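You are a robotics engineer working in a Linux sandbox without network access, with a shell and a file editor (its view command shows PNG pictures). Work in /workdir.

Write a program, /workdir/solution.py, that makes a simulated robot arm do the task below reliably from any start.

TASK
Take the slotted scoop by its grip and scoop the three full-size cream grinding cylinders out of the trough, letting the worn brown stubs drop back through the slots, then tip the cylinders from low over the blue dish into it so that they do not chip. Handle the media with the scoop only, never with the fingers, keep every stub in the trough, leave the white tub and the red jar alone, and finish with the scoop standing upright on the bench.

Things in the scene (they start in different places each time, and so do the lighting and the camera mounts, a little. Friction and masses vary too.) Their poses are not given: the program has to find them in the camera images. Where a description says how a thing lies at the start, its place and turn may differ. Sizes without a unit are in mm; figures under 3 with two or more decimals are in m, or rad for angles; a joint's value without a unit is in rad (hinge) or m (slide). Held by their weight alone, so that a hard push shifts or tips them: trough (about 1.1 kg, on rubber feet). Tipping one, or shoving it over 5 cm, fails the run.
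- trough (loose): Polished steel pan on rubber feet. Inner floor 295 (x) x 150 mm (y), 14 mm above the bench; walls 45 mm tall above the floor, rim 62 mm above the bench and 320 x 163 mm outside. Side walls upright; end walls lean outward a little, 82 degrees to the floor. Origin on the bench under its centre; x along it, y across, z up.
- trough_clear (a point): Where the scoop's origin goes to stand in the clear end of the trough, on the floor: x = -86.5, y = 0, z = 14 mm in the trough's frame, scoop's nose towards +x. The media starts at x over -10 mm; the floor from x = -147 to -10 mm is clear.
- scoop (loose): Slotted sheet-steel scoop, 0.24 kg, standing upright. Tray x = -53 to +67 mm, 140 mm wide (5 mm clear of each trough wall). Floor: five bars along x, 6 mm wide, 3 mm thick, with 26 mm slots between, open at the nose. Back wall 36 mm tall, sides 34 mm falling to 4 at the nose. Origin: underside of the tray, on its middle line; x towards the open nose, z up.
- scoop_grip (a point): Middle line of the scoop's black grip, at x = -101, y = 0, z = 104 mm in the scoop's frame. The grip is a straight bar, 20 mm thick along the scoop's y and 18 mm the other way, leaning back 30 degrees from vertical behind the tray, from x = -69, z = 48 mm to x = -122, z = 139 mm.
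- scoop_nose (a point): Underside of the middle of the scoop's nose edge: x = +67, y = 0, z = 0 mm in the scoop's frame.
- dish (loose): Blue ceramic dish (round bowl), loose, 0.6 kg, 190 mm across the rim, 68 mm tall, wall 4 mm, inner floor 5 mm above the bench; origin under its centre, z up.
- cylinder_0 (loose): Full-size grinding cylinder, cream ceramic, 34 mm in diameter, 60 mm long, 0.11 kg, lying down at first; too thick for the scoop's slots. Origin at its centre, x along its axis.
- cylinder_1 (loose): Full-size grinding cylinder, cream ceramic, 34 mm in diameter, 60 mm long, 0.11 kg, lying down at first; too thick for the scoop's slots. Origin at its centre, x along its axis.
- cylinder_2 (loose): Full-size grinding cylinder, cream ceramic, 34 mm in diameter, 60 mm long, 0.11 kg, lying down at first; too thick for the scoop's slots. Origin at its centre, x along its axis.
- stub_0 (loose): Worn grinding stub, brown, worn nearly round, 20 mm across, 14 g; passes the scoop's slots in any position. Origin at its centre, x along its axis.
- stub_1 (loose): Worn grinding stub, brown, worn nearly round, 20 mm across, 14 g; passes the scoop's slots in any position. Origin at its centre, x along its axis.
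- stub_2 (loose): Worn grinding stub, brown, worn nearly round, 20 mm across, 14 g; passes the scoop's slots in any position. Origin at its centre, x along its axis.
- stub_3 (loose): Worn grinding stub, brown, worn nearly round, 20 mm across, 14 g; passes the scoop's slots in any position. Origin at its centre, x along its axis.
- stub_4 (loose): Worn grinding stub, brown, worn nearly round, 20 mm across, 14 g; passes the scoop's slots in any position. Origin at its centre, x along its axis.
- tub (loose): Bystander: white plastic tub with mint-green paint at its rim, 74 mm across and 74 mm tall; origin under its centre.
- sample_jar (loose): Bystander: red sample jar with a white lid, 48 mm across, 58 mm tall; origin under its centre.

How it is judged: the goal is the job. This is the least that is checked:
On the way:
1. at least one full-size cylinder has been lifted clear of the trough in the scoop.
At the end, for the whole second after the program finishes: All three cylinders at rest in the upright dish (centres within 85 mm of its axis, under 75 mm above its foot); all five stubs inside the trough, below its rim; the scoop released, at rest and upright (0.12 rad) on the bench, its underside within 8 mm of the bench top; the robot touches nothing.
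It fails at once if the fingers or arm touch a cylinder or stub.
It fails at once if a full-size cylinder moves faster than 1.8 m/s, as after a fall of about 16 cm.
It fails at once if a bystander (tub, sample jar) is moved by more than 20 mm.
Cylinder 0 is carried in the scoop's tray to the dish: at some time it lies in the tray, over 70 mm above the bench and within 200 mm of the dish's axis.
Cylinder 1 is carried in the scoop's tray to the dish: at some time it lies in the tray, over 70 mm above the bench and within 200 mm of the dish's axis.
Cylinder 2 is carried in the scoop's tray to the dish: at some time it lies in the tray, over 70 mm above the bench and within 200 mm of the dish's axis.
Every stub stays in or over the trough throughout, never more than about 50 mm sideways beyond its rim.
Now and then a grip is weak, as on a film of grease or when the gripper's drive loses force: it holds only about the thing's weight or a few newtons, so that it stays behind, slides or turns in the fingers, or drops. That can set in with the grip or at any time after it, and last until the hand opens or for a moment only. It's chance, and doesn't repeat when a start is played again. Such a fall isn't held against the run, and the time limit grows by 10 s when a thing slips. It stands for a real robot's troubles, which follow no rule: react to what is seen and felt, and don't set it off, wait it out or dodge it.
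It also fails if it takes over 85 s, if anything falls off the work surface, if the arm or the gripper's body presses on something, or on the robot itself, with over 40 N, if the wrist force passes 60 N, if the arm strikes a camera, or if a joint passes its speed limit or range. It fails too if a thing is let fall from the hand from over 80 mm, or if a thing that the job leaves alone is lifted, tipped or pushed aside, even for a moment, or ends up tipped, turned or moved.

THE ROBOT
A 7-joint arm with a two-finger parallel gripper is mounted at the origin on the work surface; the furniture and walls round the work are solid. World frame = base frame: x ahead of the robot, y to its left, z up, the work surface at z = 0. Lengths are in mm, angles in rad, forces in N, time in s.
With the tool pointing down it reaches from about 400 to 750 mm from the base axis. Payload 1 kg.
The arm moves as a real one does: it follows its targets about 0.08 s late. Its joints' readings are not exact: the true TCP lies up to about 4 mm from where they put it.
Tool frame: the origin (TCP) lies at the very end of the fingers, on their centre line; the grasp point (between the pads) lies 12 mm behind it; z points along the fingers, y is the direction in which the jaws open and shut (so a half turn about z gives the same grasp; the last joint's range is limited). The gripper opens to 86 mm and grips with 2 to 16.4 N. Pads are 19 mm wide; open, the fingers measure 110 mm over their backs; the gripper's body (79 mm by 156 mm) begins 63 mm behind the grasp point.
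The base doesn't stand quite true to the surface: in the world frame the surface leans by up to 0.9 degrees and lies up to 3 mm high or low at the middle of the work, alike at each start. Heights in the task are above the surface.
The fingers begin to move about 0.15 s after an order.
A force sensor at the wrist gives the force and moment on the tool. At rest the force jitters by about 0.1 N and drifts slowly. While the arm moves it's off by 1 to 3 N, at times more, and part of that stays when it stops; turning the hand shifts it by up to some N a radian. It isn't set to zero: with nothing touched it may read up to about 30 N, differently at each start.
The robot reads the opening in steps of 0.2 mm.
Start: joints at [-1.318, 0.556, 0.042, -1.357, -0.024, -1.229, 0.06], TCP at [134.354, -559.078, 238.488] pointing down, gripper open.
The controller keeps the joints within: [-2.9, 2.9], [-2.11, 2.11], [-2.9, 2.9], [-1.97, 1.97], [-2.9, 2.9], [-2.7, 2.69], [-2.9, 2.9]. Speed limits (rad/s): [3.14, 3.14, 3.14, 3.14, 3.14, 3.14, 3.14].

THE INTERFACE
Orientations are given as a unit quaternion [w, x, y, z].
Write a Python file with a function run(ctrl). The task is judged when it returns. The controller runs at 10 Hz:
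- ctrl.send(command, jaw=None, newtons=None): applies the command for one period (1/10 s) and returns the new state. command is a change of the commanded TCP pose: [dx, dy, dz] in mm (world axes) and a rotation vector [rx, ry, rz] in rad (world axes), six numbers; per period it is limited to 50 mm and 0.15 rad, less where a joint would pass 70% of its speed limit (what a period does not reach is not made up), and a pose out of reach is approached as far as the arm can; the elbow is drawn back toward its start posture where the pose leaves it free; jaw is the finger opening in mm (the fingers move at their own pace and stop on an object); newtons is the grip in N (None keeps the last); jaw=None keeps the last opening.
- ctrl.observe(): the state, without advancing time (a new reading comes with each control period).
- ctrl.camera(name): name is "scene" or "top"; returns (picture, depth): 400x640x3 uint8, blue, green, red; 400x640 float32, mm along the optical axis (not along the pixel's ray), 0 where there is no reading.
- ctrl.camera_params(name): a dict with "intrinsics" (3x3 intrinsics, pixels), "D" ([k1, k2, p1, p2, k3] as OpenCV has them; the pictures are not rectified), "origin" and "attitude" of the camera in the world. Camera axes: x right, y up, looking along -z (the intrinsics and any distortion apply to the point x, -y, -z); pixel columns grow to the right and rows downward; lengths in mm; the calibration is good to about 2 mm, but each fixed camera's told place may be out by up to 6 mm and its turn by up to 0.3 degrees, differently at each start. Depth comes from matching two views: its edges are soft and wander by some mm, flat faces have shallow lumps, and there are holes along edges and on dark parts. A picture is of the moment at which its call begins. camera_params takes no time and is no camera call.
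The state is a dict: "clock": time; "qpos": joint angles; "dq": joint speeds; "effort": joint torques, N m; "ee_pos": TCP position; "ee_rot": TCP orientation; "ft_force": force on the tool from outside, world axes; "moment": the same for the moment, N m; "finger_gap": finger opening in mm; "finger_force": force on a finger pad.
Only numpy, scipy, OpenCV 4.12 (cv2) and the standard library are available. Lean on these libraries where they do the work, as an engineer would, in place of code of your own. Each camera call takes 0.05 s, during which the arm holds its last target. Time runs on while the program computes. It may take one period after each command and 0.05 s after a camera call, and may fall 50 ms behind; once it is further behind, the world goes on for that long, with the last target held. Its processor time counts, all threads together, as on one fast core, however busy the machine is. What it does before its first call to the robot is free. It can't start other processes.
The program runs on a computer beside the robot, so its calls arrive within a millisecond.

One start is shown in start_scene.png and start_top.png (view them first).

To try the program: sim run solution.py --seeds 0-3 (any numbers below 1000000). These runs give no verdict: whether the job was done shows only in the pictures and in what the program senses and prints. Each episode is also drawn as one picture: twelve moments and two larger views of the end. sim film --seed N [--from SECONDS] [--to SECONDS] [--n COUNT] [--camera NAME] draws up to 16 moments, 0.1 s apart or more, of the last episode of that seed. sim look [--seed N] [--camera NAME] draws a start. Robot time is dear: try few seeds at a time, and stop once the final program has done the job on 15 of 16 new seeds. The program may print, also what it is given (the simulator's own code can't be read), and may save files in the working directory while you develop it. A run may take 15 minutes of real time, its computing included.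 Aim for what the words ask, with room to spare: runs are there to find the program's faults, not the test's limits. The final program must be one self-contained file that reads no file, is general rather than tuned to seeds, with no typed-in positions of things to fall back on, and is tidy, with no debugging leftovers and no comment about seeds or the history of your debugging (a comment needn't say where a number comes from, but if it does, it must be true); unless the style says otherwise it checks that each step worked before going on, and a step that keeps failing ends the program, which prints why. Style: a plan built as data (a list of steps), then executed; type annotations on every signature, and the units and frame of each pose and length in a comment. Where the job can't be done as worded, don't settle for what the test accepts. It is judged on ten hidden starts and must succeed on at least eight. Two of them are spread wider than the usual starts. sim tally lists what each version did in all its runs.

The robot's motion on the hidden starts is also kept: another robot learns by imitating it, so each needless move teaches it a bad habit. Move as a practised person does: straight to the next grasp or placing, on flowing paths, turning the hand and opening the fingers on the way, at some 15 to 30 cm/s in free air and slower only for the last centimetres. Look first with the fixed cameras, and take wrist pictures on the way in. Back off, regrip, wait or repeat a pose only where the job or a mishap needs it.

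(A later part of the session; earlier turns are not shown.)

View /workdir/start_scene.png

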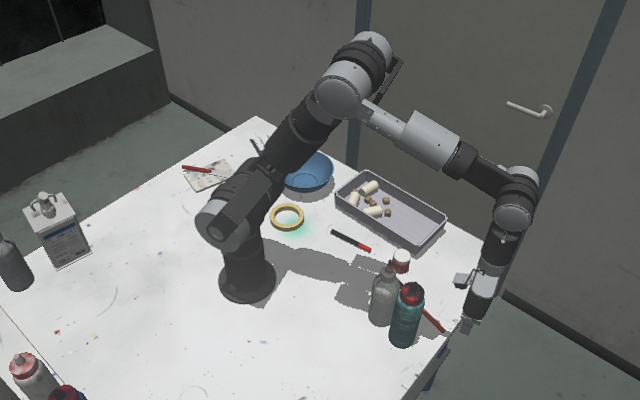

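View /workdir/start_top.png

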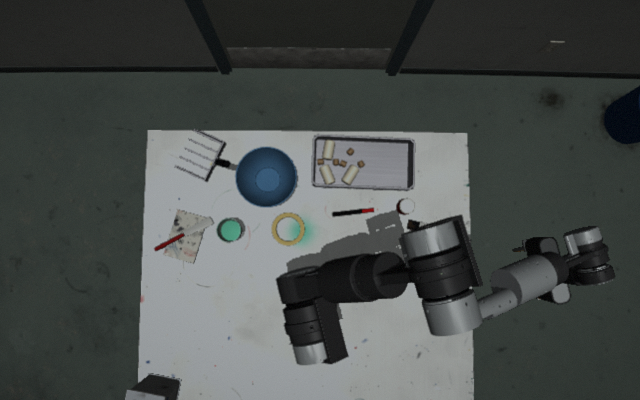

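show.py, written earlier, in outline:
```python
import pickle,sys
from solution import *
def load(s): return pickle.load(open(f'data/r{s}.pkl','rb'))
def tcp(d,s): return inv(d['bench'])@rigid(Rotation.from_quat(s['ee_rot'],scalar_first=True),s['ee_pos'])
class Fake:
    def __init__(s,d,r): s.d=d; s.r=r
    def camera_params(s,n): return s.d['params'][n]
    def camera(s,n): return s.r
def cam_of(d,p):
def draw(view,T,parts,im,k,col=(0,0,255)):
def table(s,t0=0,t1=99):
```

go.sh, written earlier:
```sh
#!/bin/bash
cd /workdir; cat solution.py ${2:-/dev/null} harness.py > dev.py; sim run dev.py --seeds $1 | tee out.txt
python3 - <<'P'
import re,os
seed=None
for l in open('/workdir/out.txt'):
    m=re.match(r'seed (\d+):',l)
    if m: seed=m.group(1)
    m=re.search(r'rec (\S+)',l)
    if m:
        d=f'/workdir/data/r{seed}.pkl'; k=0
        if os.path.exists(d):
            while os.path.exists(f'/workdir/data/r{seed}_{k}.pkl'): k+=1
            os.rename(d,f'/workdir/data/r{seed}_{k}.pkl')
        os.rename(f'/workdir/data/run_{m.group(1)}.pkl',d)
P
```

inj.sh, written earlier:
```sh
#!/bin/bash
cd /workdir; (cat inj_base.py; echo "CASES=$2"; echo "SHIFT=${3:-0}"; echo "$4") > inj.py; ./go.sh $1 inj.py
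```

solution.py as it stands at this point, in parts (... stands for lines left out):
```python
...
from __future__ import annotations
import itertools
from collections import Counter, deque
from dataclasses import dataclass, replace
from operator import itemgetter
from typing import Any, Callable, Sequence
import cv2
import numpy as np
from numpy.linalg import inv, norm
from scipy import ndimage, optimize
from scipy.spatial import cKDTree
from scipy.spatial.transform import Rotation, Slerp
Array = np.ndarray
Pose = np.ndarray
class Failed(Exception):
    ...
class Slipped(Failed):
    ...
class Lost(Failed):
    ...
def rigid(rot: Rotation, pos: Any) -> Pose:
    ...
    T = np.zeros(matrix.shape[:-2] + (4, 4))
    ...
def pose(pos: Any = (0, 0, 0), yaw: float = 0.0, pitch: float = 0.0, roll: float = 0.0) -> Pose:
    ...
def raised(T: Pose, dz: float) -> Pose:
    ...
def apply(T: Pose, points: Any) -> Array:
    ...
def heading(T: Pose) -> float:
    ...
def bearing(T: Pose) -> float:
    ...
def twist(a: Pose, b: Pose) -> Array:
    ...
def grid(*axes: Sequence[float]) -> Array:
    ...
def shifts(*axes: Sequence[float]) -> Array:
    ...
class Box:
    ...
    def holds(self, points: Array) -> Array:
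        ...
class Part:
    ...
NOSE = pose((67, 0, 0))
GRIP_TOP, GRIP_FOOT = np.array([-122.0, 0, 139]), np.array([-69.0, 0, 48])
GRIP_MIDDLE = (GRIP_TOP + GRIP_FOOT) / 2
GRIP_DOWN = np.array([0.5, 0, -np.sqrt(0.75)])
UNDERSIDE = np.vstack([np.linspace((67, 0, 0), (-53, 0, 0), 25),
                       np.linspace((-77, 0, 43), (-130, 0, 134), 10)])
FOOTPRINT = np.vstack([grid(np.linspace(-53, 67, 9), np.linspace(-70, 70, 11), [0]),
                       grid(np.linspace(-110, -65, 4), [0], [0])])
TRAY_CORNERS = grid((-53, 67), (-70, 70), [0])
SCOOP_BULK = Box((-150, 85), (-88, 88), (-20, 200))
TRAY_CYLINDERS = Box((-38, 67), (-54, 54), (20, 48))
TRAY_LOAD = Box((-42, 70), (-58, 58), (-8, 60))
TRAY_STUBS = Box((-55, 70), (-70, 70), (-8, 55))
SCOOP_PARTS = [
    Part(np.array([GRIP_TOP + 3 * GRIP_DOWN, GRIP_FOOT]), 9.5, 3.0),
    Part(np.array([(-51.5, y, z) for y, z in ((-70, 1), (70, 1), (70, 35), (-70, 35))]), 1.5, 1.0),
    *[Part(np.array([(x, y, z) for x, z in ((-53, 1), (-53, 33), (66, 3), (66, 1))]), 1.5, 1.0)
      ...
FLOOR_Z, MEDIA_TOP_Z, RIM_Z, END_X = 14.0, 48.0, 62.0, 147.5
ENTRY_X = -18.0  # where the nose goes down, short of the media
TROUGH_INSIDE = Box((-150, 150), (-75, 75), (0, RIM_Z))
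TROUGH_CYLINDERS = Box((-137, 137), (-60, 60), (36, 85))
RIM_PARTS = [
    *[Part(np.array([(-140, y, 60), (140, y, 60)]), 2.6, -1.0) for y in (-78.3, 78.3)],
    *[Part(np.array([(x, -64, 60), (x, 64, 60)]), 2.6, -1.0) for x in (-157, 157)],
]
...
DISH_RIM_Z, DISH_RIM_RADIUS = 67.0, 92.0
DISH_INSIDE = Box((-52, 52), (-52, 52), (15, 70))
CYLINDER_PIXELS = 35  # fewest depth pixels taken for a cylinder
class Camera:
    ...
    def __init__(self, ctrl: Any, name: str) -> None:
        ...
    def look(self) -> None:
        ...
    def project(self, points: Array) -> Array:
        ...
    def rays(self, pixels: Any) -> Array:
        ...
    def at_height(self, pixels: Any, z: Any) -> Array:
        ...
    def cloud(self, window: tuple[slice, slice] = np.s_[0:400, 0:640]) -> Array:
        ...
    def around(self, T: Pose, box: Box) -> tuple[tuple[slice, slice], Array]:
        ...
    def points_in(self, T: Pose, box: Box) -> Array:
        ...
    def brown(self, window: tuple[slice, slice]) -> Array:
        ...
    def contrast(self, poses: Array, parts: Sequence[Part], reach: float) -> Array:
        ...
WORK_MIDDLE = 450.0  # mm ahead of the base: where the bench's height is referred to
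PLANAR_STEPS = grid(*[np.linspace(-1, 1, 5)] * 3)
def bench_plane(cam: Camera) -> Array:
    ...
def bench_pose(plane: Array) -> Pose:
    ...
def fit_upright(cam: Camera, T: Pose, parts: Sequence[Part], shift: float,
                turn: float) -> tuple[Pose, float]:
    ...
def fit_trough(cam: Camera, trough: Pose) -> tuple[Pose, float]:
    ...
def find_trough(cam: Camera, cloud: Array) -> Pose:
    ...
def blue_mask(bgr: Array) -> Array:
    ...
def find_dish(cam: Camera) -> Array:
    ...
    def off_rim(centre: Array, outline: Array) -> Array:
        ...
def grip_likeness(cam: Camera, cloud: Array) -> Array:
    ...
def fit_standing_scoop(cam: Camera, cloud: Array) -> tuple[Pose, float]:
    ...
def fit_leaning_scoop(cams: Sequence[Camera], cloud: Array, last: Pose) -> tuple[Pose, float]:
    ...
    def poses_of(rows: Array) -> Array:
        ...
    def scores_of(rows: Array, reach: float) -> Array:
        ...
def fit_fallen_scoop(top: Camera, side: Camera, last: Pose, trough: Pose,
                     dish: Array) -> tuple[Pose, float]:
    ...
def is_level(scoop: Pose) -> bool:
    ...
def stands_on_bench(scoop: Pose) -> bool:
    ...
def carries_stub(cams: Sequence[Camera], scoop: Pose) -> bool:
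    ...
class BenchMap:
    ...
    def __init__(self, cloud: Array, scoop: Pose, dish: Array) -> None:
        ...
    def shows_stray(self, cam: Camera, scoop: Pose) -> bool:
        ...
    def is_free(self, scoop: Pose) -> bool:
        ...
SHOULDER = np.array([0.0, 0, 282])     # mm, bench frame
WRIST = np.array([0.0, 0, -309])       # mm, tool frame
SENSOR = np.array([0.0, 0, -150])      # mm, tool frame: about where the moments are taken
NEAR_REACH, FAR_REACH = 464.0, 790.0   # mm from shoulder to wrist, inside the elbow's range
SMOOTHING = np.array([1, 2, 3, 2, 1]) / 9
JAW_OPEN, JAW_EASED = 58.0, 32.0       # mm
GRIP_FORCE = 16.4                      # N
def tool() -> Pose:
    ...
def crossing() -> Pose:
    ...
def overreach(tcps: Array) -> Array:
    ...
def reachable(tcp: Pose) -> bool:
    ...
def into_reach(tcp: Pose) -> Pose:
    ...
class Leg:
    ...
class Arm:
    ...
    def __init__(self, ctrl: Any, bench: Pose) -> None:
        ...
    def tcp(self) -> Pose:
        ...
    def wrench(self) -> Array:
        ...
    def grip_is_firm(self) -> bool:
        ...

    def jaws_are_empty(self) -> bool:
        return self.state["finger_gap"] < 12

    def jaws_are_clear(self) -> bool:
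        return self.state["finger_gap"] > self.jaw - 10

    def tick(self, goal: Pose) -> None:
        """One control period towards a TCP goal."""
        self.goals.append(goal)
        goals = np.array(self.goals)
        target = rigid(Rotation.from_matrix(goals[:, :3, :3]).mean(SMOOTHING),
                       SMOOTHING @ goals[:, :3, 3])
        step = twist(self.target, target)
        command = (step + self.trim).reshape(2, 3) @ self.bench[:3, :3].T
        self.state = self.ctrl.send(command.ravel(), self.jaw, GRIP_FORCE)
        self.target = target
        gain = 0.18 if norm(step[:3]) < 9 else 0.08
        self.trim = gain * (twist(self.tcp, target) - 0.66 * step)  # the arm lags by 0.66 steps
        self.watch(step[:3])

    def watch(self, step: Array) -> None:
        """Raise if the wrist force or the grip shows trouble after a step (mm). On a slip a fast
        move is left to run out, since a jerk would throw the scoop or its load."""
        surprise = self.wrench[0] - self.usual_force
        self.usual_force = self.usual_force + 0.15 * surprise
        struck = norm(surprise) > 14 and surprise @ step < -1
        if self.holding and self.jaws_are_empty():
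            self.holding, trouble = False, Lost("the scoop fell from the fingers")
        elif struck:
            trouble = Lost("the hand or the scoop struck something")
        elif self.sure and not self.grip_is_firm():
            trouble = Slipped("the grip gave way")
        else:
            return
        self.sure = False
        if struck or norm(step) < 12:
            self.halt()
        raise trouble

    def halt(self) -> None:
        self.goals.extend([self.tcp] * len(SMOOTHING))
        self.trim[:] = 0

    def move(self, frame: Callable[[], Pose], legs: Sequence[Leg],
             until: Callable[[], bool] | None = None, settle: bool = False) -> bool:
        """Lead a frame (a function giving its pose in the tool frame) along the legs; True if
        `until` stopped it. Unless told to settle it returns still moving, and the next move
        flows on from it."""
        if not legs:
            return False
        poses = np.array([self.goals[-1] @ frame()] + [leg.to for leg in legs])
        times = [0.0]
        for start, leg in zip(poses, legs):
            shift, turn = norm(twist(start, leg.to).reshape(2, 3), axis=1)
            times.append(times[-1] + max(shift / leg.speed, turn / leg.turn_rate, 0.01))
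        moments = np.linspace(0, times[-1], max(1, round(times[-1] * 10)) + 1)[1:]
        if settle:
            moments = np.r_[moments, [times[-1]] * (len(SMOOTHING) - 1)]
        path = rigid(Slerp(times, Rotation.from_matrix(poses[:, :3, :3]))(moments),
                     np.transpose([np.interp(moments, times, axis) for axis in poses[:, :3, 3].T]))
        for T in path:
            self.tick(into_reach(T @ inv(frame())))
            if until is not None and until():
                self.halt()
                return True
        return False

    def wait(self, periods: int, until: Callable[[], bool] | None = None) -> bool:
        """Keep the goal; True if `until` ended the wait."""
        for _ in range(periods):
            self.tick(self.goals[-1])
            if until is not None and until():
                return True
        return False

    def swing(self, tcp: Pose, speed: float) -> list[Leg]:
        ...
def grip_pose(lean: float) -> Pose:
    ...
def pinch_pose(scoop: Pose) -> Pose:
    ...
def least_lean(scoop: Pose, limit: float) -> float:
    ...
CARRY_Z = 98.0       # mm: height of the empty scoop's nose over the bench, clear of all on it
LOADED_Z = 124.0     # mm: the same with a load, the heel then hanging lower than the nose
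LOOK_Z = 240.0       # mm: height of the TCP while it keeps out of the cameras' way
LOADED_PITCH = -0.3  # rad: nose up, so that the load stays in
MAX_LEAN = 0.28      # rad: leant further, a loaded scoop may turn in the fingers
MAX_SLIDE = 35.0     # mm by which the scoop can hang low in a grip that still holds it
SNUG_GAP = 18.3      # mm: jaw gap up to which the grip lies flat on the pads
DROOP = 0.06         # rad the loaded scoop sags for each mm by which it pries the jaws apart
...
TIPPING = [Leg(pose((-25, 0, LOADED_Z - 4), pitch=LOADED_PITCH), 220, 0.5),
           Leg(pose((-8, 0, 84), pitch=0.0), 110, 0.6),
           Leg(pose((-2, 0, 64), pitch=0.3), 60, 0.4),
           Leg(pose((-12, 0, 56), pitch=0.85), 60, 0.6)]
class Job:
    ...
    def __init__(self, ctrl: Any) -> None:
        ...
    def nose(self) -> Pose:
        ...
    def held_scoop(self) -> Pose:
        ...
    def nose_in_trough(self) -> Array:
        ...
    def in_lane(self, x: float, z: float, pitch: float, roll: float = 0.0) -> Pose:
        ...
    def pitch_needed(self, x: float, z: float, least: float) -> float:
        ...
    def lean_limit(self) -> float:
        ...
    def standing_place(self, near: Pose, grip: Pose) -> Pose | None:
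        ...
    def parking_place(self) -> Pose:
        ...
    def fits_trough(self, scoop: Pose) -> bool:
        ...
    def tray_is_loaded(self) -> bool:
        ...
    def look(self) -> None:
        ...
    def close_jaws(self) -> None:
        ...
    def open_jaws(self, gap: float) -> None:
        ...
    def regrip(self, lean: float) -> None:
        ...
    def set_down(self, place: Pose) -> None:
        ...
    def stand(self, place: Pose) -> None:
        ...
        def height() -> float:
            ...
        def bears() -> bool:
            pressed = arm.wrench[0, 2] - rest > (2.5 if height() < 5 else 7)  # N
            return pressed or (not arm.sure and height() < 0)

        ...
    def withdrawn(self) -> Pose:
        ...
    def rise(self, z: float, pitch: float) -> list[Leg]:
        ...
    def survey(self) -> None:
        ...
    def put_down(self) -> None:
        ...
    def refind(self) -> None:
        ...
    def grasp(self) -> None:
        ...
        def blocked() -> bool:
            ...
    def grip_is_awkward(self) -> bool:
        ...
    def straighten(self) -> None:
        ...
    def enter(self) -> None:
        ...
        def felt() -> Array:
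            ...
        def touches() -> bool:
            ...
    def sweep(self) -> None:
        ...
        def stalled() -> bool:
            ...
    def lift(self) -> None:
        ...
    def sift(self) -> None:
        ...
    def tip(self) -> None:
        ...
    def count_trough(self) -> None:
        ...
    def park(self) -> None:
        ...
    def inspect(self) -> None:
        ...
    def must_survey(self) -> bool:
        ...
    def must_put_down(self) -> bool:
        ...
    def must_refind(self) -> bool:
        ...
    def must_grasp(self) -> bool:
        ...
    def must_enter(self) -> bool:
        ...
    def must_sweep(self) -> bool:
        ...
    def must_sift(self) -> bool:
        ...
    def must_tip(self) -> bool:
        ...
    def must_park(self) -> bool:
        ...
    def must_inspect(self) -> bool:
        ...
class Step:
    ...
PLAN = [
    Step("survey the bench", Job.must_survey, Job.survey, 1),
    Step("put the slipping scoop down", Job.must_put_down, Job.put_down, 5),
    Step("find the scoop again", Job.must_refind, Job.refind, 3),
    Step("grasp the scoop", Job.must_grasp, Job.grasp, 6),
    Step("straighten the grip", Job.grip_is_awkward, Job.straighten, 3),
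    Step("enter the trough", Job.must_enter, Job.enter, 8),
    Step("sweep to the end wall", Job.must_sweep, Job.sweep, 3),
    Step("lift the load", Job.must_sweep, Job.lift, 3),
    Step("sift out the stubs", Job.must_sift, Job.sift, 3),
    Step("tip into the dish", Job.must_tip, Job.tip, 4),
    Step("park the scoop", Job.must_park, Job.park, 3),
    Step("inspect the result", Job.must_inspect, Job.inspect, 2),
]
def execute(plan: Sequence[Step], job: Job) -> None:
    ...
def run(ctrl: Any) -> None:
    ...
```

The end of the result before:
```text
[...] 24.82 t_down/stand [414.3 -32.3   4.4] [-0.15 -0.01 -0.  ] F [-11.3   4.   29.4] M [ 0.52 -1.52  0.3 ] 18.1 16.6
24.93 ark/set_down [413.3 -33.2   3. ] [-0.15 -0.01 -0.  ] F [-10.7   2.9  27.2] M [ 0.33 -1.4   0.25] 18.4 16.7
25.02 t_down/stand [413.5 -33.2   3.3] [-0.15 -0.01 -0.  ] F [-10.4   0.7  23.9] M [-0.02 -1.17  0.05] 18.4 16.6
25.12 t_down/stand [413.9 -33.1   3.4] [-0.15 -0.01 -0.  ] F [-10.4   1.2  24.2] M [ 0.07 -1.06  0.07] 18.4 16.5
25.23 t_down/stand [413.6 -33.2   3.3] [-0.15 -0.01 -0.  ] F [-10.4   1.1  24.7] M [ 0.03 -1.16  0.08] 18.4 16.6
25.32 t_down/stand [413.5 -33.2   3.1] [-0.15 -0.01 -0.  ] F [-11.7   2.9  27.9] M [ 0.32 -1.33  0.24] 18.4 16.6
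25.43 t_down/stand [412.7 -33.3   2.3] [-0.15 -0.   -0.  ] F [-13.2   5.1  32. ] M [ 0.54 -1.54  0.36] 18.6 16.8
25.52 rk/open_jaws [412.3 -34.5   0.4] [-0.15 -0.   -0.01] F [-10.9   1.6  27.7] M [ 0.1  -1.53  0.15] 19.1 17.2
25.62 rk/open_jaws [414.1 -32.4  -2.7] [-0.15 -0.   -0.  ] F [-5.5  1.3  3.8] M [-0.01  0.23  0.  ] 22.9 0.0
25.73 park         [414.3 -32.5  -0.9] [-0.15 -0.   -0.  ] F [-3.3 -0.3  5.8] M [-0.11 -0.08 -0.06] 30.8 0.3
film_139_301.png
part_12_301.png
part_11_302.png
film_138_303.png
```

```bash
cd /workdir && python3 - <<'E'
s=open('solution.py').read()
def rep(a,b,n=1):
    global s
    assert s.count(a)==n,(s.count(a),a)
    s=s.replace(a,b)
def between(a,b,new):
    global s
    i=s.index(a); j=s.index(b,i); s=s[:i]+new+s[j:]
between('    def watch(','    def move(','''    def watch(self, step: Array) -> None:
        """Raise if the wrist force or the grip shows trouble after a step (mm)."""
        surprise = self.wrench[0] - self.usual_force  # N
        self.usual_force = self.usual_force + 0.15 * np.clip(surprise, -3, 3)
        feeling = norm(step) < 4  # a slow move expects contact
        if norm(surprise) > (26 if feeling else 14) and surprise @ step < -1:
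            self.sure = False
            self.recoil(surprise)
            raise Lost("the hand or the scoop struck something")
        if self.holding and self.jaws_are_empty():
            self.holding, trouble = False, Lost("the scoop fell from the fingers")
        elif self.sure and not self.grip_is_firm():
            trouble = Slipped("the grip gave way")
        else:
            return
        self.sure = False
        if norm(step) < 12:  # a fast move is left to run out: a jerk would throw the load
            self.halt()
        raise trouble

    def halt(self) -> None:
        self.goals.extend([self.tcp] * len(SMOOTHING))
        self.trim[:] = 0

    def recoil(self, force: Array) -> None:
        """Give way to a force (N) by a few mm."""
        self.halt()
        goal = pose(5 * force / norm(force)) @ self.tcp
        for _ in SMOOTHING:
            self.send(goal)

''')
rep('''    def tick(self, goal: Pose) -> None:
        """One control period towards a TCP goal."""
''','''    def send(self, goal: Pose) -> Array:
        """One control period towards a TCP goal; returns the shift (mm) that was commanded."""
''')
rep("        self.watch(step[:3])\n","        return step[:3]\n")
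rep("            self.tick(into_reach(T @ inv(frame())))","            self.watch(self.send(into_reach(T @ inv(frame()))))")
rep("            self.tick(self.goals[-1])","            self.watch(self.send(self.goals[-1]))")
rep("""            pressed = arm.wrench[0, 2] - rest > (2.5 if height() < 5 else 7)  # N
            return pressed or (not arm.sure and height() < 0)
""","""            push = arm.wrench[0, 2] - rest  # N
            if arm.sure:
                return push > 2.5
            return push > (2.5 if height() < 5 else 6) or height() < 0  # it may hang askew
""")
open('solution.py','w').write(s)
E
grep -n "tick" solution.py; ./go.sh 301; python3 -c "
from show import *
table(301,23.6,25.4)"
```

View /workdir/pics/part_11_302.png

```text
seed 301: ran (26.91 s, 0.41 s of it while the program computed)
  peaks : {'wrist_N': 10.35, 'joint_speed': 0.6}
    Done: the load is in the dish and the scoop stands on the bench.
    lean 0.08 floor 17.6 wall 142.2 lane 0.0 rec 1985_165_14189 gap 17.9..19.8 q4 -1.93..-0.83 q7 -0.83..0.71 q3 -0.02..0.40
1 run
23.66 t_down/stand [414.9 -32.3  11.5] [-0.15 -0.    0.  ] F [-4.9  0.3  0.1] M [-0.08  0.54 -0.07] 17.9 16.4
23.76 t_down/stand [415.3 -32.    7.6] [-0.15 -0.    0.  ] F [-4.8  0.2  0.5] M [-0.06  0.53 -0.08] 17.9 16.4
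23.86 t_down/stand [416.1 -31.8   6. ] [-0.15 -0.    0.  ] F [-5.   0.   3.6] M [ 0.    0.02 -0.09] 17.9 16.4
23.96 rk/open_jaws [416.4 -31.9   5.7] [-0.15 -0.01  0.  ] F [-6.1  0.6 10.1] M [ 0.06 -0.33 -0.  ] 17.9 16.4
24.06 rk/open_jaws [416.8 -32.2   4.5] [-0.15 -0.01  0.  ] F [-5.2  0.7  3.4] M [-0.03  0.14 -0.03] 21.8 0.0
24.16 rk/open_jaws [417.8 -32.    4.7] [-0.15 -0.01  0.  ] F [-4.1  0.4  4.5] M [-0.08  0.07 -0.07] 30.6 0.0
24.26 park         [417.6 -31.9   4.4] [-0.15 -0.01  0.01] F [-5.2  0.7  3.4] M [-0.09  0.12 -0.06] 31.8 0.0
24.36 park         [419.9 -28.6   6.8] [-0.15 -0.01  0.01] F [-3.5 -0.2  3.7] M [-0.11  0.1  -0.08] 32.0 0.0
24.46 park         [416.2 -26.7  14.9] [-0.15 -0.01  0.02] F [-1.9 -0.4  2.3] M [-0.09  0.11 -0.05] 32.0 0.0
24.56 park         [405.6 -29.7  29.5] [-0.15 -0.01  0.01] F [-3.9 -0.6  3.2] M [-0.12  0.1  -0.07] 32.0 0.0
24.66 park         [395.2 -30.2  46.5] [-0.15 -0.01  0.01] F [-3.8  1.4  5.4] M [-0.09  0.1  -0.07] 32.0 0.0
24.76 park         [383.8 -31.3  64.1] [-0.15 -0.01  0.01] F [-4.7  1.   4.4] M [-0.1   0.12 -0.08] 32.0 0.0
24.86 park         [374.3 -31.8  79.1] [-0.15 -0.01  0.01] F [-4.5 -0.1  4.2] M [-0.09  0.11 -0.08] 32.0 0.0
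24.96 park         [367.5 -32.3  89.3] [-0.15 -0.01  0.  ] F [-4.6 -0.1  4.6] M [-0.1   0.12 -0.07] 32.0 0.0
25.06 park         [363.4 -32.6  94.4] [-0.15 -0.    0.  ] F [-4.9  0.4  4.6] M [-0.1   0.1  -0.08] 32.0 0.0
25.26 inspect      [361.5 -32.6  96.3] [-0.15 -0.    0.  ] F [-3.9 -0.   4.1] M [-0.11  0.09 -0.07] 32.0 0.0
25.36 inspect      [359.7 -32.5  96.3] [-0.16 -0.    0.  ] F [-5.1 -0.   3.8] M [-0.09  0.11 -0.08] 32.0 0.0
```

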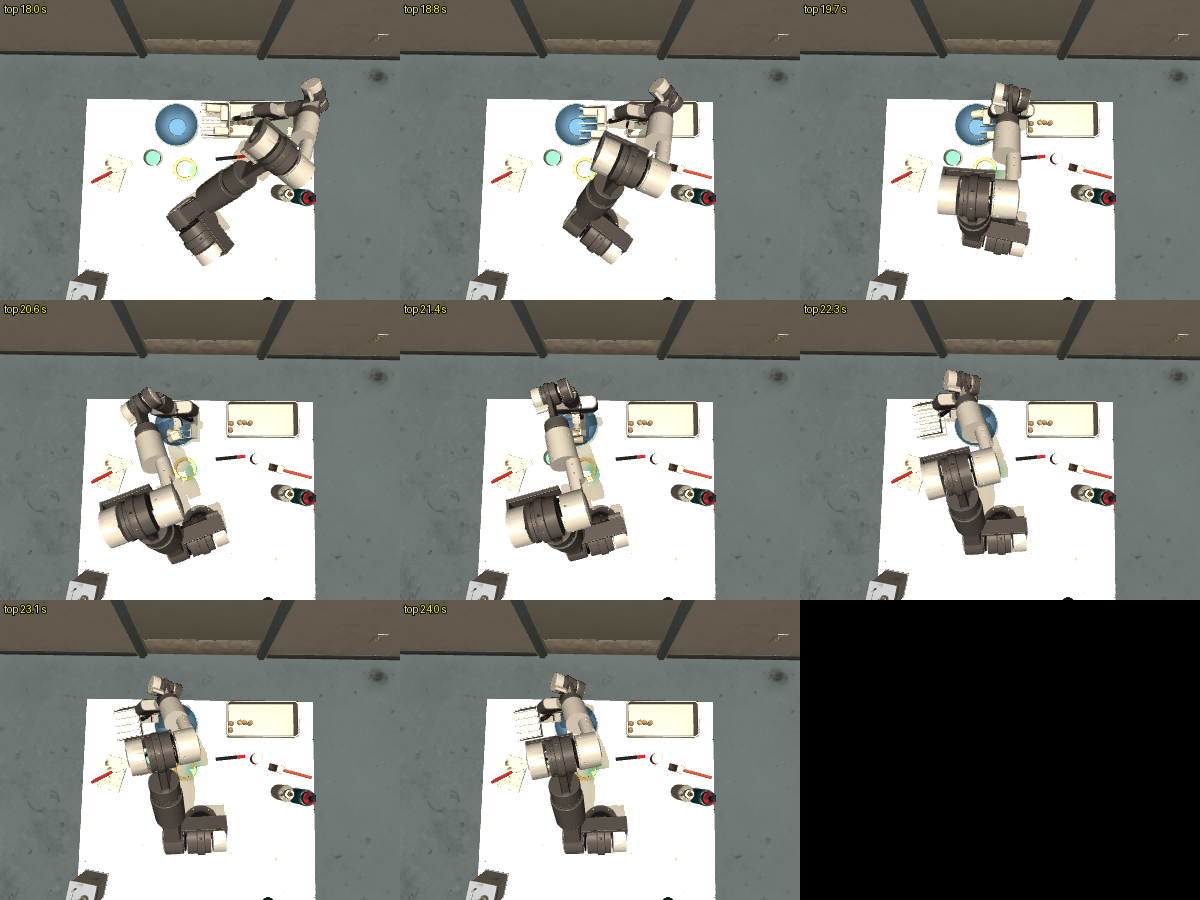

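```bash
cd /workdir && sed -n '1,150p' solution.py; sed -n '/^class BenchMap/,/^class Job/p' solution.py
```

```bash
cd /workdir && ./inj.sh 205 "[('straighten',0,3,10.0),('enter',9,3,'drop'),('lift',24,5,'drop')]" 0; grep picture out.txt
```

```text
"""Scoop the full-size grinding cylinders out of the trough and tip them into the dish.

The jaws close on the front and back of the scoop's grip, with the fingers along it, so that
the overhanging load bears against the pads' faces and does not hang on their friction.

Units: mm, rad, s, N, N m. A Pose is a 4 x 4 rigid transform with its translation in mm.
Frames:
  bench   the robot's world frame levelled on the bench top (z = 0); used unless one is named
  trough  on the bench under its centre, x towards the media
  scoop   on the underside of the tray, x towards the nose; a positive pitch is nose down
  nose    the scoop frame moved to the middle of the nose edge
  dish    on the bench under its centre, x along the scoop's heading while it tips
  tool    at the TCP, z along the fingers, y along the jaws' travel
"""
from __future__ import annotations

import itertools
from collections import Counter, deque
from dataclasses import dataclass, replace
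from operator import itemgetter
from typing import Any, Callable, Sequence

import cv2
import numpy as np
from numpy.linalg import inv, norm
from scipy import ndimage, optimize
from scipy.spatial import cKDTree
from scipy.spatial.transform import Rotation, Slerp

Array = np.ndarray
Pose = np.ndarray


class Failed(Exception):
    """A step did not work; the plan is taken up again from what is still to do."""


class Slipped(Failed):
    """The grip is weak or has slid, but the scoop is still between the fingers."""


class Lost(Failed):
    """The scoop's pose is in doubt until the cameras have found it again."""


# ---------------------------------------------------------------------------- geometry

def rigid(rot: Rotation, pos: Any) -> Pose:
    """Pose, or stack of poses, from a rotation and a position (mm)."""
    matrix = rot.as_matrix()
    T = np.zeros(matrix.shape[:-2] + (4, 4))
    T[..., :3, :3], T[..., :3, 3], T[..., 3, 3] = matrix, pos, 1
    return T


def pose(pos: Any = (0, 0, 0), yaw: float = 0.0, pitch: float = 0.0, roll: float = 0.0) -> Pose:
    """Pose from a position (mm) and turns (rad) about z, then y, then x."""
    return rigid(Rotation.from_euler("ZYX", [yaw, pitch, roll]), pos)


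def raised(T: Pose, dz: float) -> Pose:
    """T moved up by dz (mm)."""
    return pose((0, 0, dz)) @ T


def apply(T: Pose, points: Any) -> Array:
    """Points (mm) given in T's frame, expressed in its parent frame."""
    return np.asarray(points, float) @ T[:3, :3].T + T[:3, 3]


def heading(T: Pose) -> float:
    """Yaw (rad) of T, taken from its y axis so that it holds at any pitch."""
    return float(np.arctan2(-T[0, 1], T[1, 1]))


def bearing(T: Pose) -> float:
    """Direction (rad) in which T lies from its parent's z axis."""
    return float(np.arctan2(T[1, 3], T[0, 3]))


def twist(a: Pose, b: Pose) -> Array:
    """Shift (mm) and rotation vector (rad) from a to b, in their parent's axes."""
    return np.r_[b[:3, 3] - a[:3, 3], Rotation.from_matrix(b[:3, :3] @ a[:3, :3].T).as_rotvec()]


def grid(*axes: Sequence[float]) -> Array:
    """Every combination of the values along the axes, one to a row."""
    return np.array(list(itertools.product(*axes)), float)


def shifts(*axes: Sequence[float]) -> Array:
    """A stack of unturned poses, one for every combination of the x, y and z values (mm)."""
    positions = grid(*axes)
    return rigid(Rotation.identity(len(positions)), positions)


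@dataclass(frozen=True)
class Box:
    """Axis-aligned volume (mm) in the frame named where it is defined."""
    x: tuple[float, float]
    y: tuple[float, float]
    z: tuple[float, float]

    def holds(self, points: Array) -> Array:
        low, high = np.transpose([self.x, self.y, self.z])
        return np.all((points > low) & (points < high), axis=-1)


@dataclass(frozen=True)
class Part:
    """A flat face or a line of a thing, as the cameras see it."""
    corners: Array  # mm, the thing's own frame
    radius: float   # mm by which its outline is grown
    weight: float   # positive if darker than its surroundings, negative if brighter


# ---------------------------------------------------------------------------- the things

# Scoop frame, mm; GRIP_DOWN is the unit vector down the grip.
NOSE = pose((67, 0, 0))
GRIP_TOP, GRIP_FOOT = np.array([-122.0, 0, 139]), np.array([-69.0, 0, 48])
GRIP_MIDDLE = (GRIP_TOP + GRIP_FOOT) / 2
GRIP_DOWN = np.array([0.5, 0, -np.sqrt(0.75)])
UNDERSIDE = np.vstack([np.linspace((67, 0, 0), (-53, 0, 0), 25),
                       np.linspace((-77, 0, 43), (-130, 0, 134), 10)])
FOOTPRINT = np.vstack([grid(np.linspace(-53, 67, 9), np.linspace(-70, 70, 11), [0]),
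                       grid(np.linspace(-110, -65, 4), [0], [0])])
TRAY_CORNERS = grid((-53, 67), (-70, 70), [0])
SCOOP_BULK = Box((-150, 85), (-88, 88), (-20, 200))
TRAY_CYLINDERS = Box((-38, 67), (-54, 54), (20, 48))
TRAY_LOAD = Box((-42, 70), (-58, 58), (-8, 60))
TRAY_STUBS = Box((-55, 70), (-70, 70), (-8, 55))
SCOOP_PARTS = [
    Part(np.array([GRIP_TOP + 3 * GRIP_DOWN, GRIP_FOOT]), 9.5, 3.0),
    Part(np.array([(-51.5, y, z) for y, z in ((-70, 1), (70, 1), (70, 35), (-70, 35))]), 1.5, 1.0),
    *[Part(np.array([(x, y, z) for x, z in ((-53, 1), (-53, 33), (66, 3), (66, 1))]), 1.5, 1.0)
      for y in (-68.5, 68.5)],
    *[Part(np.array([(-50, y, 1.5), (67, y, 1.5)]), 3.0, 1.0) for y in (-32, 0, 32)],
]

# Trough frame, mm.
FLOOR_Z, MEDIA_TOP_Z, RIM_Z, END_X = 14.0, 48.0, 62.0, 147.5
ENTRY_X = -18.0  # where the nose goes down, short of the media
TROUGH_INSIDE = Box((-150, 150), (-75, 75), (0, RIM_Z))
TROUGH_CYLINDERS = Box((-137, 137), (-60, 60), (36, 85))
RIM_PARTS = [
    *[Part(np.array([(-140, y, 60), (140, y, 60)]), 2.6, -1.0) for y in (-78.3, 78.3)],
    *[Part(np.array([(x, -64, 60), (x, 64, 60)]), 2.6, -1.0) for x in (-157, 157)],
]

class BenchMap:
    """Where on the bench the scoop can stand, from the first look."""

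    def __init__(self, cloud: Array, scoop: Pose, dish: Array) -> None:
        z = cloud[..., 2]
        things = cloud[(z > 25) & (z < 200)]
        self.things = cKDTree(things[~SCOOP_BULK.holds(apply(inv(scoop), things)), :2])
        bare = (np.abs(z) < 12) & (norm(cloud - dish, axis=2) > DISH_RIM_RADIUS)
        self.bench = cKDTree(cloud[bare, :2])

    def shows_stray(self, cam: Camera, scoop: Pose) -> bool:
        """Whether the latest picture has a cylinder-sized thing on the bench that the first had not."""
        cloud = cam.cloud()
        low = (cloud[..., 2] > 22) & (cloud[..., 2] < 42)
        points = cloud[low]
        low[low] = ((self.things.query(points[:, :2])[0] > 25) & (self.bench.query(points[:, :2])[0] < 4)
                    & ~SCOOP_BULK.holds(apply(inv(scoop), points)))
        return ndimage.binary_erosion(low, np.ones((3, 3))).sum() > CYLINDER_PIXELS

    def is_free(self, scoop: Pose) -> bool:
        feet = apply(scoop, grid((-45, 45), (-45, 45), [0]))[:, :2]
        room = self.things.query(apply(scoop, FOOTPRINT)[:, :2])[0].min()  # mm
        return room > 16 and self.bench.query(feet)[0].max() < 12


# ---------------------------------------------------------------------------- the arm

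SHOULDER = np.array([0.0, 0, 282])     # mm, bench frame
WRIST = np.array([0.0, 0, -309])       # mm, tool frame
SENSOR = np.array([0.0, 0, -150])      # mm, tool frame: about where the moments are taken
NEAR_REACH, FAR_REACH = 464.0, 790.0   # mm from shoulder to wrist, inside the elbow's range
SMOOTHING = np.array([1, 2, 3, 2, 1]) / 9
JAW_OPEN, JAW_EASED = 58.0, 32.0       # mm
GRIP_FORCE = 16.4                      # N


def tool() -> Pose:
    """The TCP in the tool frame."""
    return np.eye(4)


def crossing() -> Pose:
    """Where the fingers' line crosses the grip's, in the tool frame."""
    return pose((0, 0, -28))


def overreach(tcps: Array) -> Array:
    """By how much (mm) a TCP pose, or each of a stack, lies outside the elbow's range."""
    span = norm(tcps[..., :3, :3] @ WRIST + tcps[..., :3, 3] - SHOULDER, axis=-1)  # mm
    return np.abs(span - np.clip(span, NEAR_REACH, FAR_REACH))


def reachable(tcp: Pose) -> bool:
    return bool(overreach(tcp) == 0)


def into_reach(tcp: Pose) -> Pose:
    """The TCP pose, moved to or from the base as far as the elbow needs."""
    wrist = apply(tcp, WRIST) - SHOULDER
    limits = np.sqrt(np.maximum(np.square([NEAR_REACH - 2, FAR_REACH + 8]) - wrist[2] ** 2, 0))
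    radius = norm(wrist[:2])
    return pose([*(wrist[:2] * (np.clip(radius, *limits) / radius - 1)), 0]) @ tcp


@dataclass(frozen=True)
class Leg:
    """A straight piece of a path."""
    to: Pose                # bench frame, unless one is named
    speed: float            # mm/s
    turn_rate: float = 0.9  # rad/s


class Arm:
    """Follows paths with their corners rounded, and watches the grip and the wrist force."""

    def __init__(self, ctrl: Any, bench: Pose) -> None:
        self.ctrl, self.bench = ctrl, bench
        self.state = ctrl.observe()
        self.target = self.tcp
        self.goals = deque([self.target] * len(SMOOTHING), len(SMOOTHING))
        self.trim = np.zeros(6)  # mm and rad: works off the steady following error
        self.usual_force = self.wrench[0]
        self.jaw = JAW_OPEN
        self.holding = False  # the scoop is between the fingers
        self.sure = False     # and its grip has been firm ever since the jaws closed

    @property
    def tcp(self) -> Pose:
        rot = Rotation.from_quat(self.state["ee_rot"], scalar_first=True)
        return inv(self.bench) @ rigid(rot, self.state["ee_pos"])

    @property
    def wrench(self) -> Array:
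        """Force (N) and moment (N m) on the tool, one to a row; the sensor's zero is arbitrary."""
        return np.array([self.state["ft_force"], self.state["moment"]])

    def grip_is_firm(self) -> bool:
        return 15 < self.state["finger_gap"] < 24 and self.state["finger_force"] > 0.75 * GRIP_FORCE

    def jaws_are_empty(self) -> bool:
        return self.state["finger_gap"] < 12

    def jaws_are_clear(self) -> bool:
        return self.state["finger_gap"] > self.jaw - 10

    def send(self, goal: Pose) -> Array:
        """One control period towards a TCP goal; returns the shift (mm) that was commanded."""
        self.goals.append(goal)
        goals = np.array(self.goals)
        target = rigid(Rotation.from_matrix(goals[:, :3, :3]).mean(SMOOTHING),
                       SMOOTHING @ goals[:, :3, 3])
        step = twist(self.target, target)
        command = (step + self.trim).reshape(2, 3) @ self.bench[:3, :3].T
        self.state = self.ctrl.send(command.ravel(), self.jaw, GRIP_FORCE)
        self.target = target
        gain = 0.18 if norm(step[:3]) < 9 else 0.08
        self.trim = gain * (twist(self.tcp, target) - 0.66 * step)  # the arm lags by 0.66 steps
        return step[:3]

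    def watch(self, step: Array) -> None:
        """Raise if the wrist force or the grip shows trouble after a step (mm)."""
        surprise = self.wrench[0] - self.usual_force  # N
        self.usual_force = self.usual_force + 0.15 * np.clip(surprise, -3, 3)
        feeling = norm(step) < 4  # a slow move expects contact
        if norm(surprise) > (26 if feeling else 14) and surprise @ step < -1:
            self.sure = False
            self.recoil(surprise)
            raise Lost("the hand or the scoop struck something")
        if self.holding and self.jaws_are_empty():
            self.holding, trouble = False, Lost("the scoop fell from the fingers")
        elif self.sure and not self.grip_is_firm():
            trouble = Slipped("the grip gave way")
        else:
            return
        self.sure = False
        if norm(step) < 12:  # a fast move is left to run out: a jerk would throw the load
            self.halt()
        raise trouble

    def halt(self) -> None:
        self.goals.extend([self.tcp] * len(SMOOTHING))
        self.trim[:] = 0

    def recoil(self, force: Array) -> None:
        """Give way to a force (N) by a few mm."""
        self.halt()
        goal = pose(5 * force / norm(force)) @ self.tcp
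        for _ in SMOOTHING:
            self.send(goal)

    def move(self, frame: Callable[[], Pose], legs: Sequence[Leg],
             until: Callable[[], bool] | None = None, settle: bool = False) -> bool:
        """Lead a frame (a function giving its pose in the tool frame) along the legs; True if
        `until` stopped it. Unless told to settle it returns still moving, and the next move
        flows on from it."""
        if not legs:
            return False
        poses = np.array([self.goals[-1] @ frame()] + [leg.to for leg in legs])
        times = [0.0]
        for start, leg in zip(poses, legs):
            shift, turn = norm(twist(start, leg.to).reshape(2, 3), axis=1)
            times.append(times[-1] + max(shift / leg.speed, turn / leg.turn_rate, 0.01))
        moments = np.linspace(0, times[-1], max(1, round(times[-1] * 10)) + 1)[1:]
        if settle:
            moments = np.r_[moments, [times[-1]] * (len(SMOOTHING) - 1)]
        path = rigid(Slerp(times, Rotation.from_matrix(poses[:, :3, :3]))(moments),
                     np.transpose([np.interp(moments, times, axis) for axis in poses[:, :3, 3].T]))
        for T in path:
            self.watch(self.send(into_reach(T @ inv(frame()))))
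            if until is not None and until():
                self.halt()
                return True
        return False

    def wait(self, periods: int, until: Callable[[], bool] | None = None) -> bool:
        """Keep the goal; True if `until` ended the wait."""
        for _ in range(periods):
            self.watch(self.send(self.goals[-1]))
            if until is not None and until():
                return True
        return False

    def swing(self, tcp: Pose, speed: float) -> list[Leg]:
        """Legs on an arc round the base to a TCP pose, turning the hand on the way."""
        ends = np.array([self.goals[-1], tcp])
        x, y, z = ends[:, :3, 3].T
        share = np.linspace(0, 1, 7)[1:]
        radius, angle, z = (np.interp(share, (0, 1), v) for v in (np.hypot(x, y), np.arctan2(y, x), z))
        turns = Slerp((0, 1), Rotation.from_matrix(ends[:, :3, :3]))(share)
        arc = np.c_[radius * np.cos(angle), radius * np.sin(angle), z]  # mm
        return [Leg(T, speed) for T in rigid(turns, arc)]


def grip_pose(lean: float) -> Pose:
    """The TCP in the scoop frame: fingers 66 mm down the grip, jaws on its front and back,
    and the wrist leant to the scoop's right by lean (rad) about the jaws' line of travel."""
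    right = np.array([0.0, -1, 0])
    axes = Rotation.from_matrix(np.c_[right, np.cross(GRIP_DOWN, right), GRIP_DOWN])
    return rigid(axes, GRIP_TOP + 38 * GRIP_DOWN) @ pose(pitch=-lean) @ inv(crossing())


def pinch_pose(scoop: Pose) -> Pose:
    """The TCP from above, with the jaws on the sides of the grip of a scoop at any tilt."""
    x, y, z = apply(scoop, GRIP_TOP + 35 * GRIP_DOWN)
    for roll in (0, 0.1, -0.1, 0.2, -0.2, 0.3, -0.3):
        tcp = pose((x, y, max(z - 10, MEDIA_TOP_Z + 5)), heading(scoop), np.pi, roll)
        if reachable(tcp):
            return tcp
    raise Failed("the fallen scoop is out of reach")


def least_lean(scoop: Pose, limit: float) -> float:
    """The smallest lean (rad), if possible not over limit (rad), at which the arm reaches the
    grip of a scoop at this pose."""
    leans = np.arange(-1, 1, 0.02)
    for lean in leans[np.lexsort((np.abs(leans), leans > limit))]:
        if reachable(scoop @ grip_pose(lean)):
            return float(lean)
    raise Failed("the scoop's grip is out of reach")


# ---------------------------------------------------------------------------- the job

CARRY_Z = 98.0       # mm: height of the empty scoop's nose over the bench, clear of all on it
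LOADED_Z = 124.0     # mm: the same with a load, the heel then hanging lower than the nose
LOOK_Z = 240.0       # mm: height of the TCP while it keeps out of the cameras' way
LOADED_PITCH = -0.3  # rad: nose up, so that the load stays in
MAX_LEAN = 0.28      # rad: leant further, a loaded scoop may turn in the fingers
MAX_SLIDE = 35.0     # mm by which the scoop can hang low in a grip that still holds it
SNUG_GAP = 18.3      # mm: jaw gap up to which the grip lies flat on the pads
DROOP = 0.06         # rad the loaded scoop sags for each mm by which it pries the jaws apart

# The nose's way into the dish, in the dish frame.
TIPPING = [Leg(pose((-25, 0, LOADED_Z - 4), pitch=LOADED_PITCH), 220, 0.5),
           Leg(pose((-8, 0, 84), pitch=0.0), 110, 0.6),
           Leg(pose((-2, 0, 64), pitch=0.3), 60, 0.4),
           Leg(pose((-12, 0, 56), pitch=0.85), 60, 0.6)]


class Job:
```

```text
seed 205: ran (44.38 s, 2.77 s of it while the program computed)
  peaks : {'wrist_N': 11.92, 'joint_speed': 0.3}
    INJECT ('straighten', 0, 3, 10.0) at 5.7
    5.8 s, straighten the grip: the grip gave way
    INJECT ('enter', 9, 3, 'drop') at 11.0
    11.2 s, enter the trough: the grip gave way
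    11.6 s, put the slipping scoop down: the scoop fell from the fingers
    INJECT ('lift', 24, 5, 'drop') at 28.1
    28.3 s, lift the load: the grip gave way
    30.1 s, sweep to the end wall: the grip gave way
    Done: the load is in the dish and the scoop stands on the bench.
    lean 0.04 floor 15.5 wall 144.1 lane 0.0 rec 1979_134_13947 gap 17.9..26.1 q4 -1.92..-0.93 q7 -0.74..0.53 q3 -0.04..0.42
1 run
seed 205 drawn, picture: /workdir/pics/film_141_205.png
```

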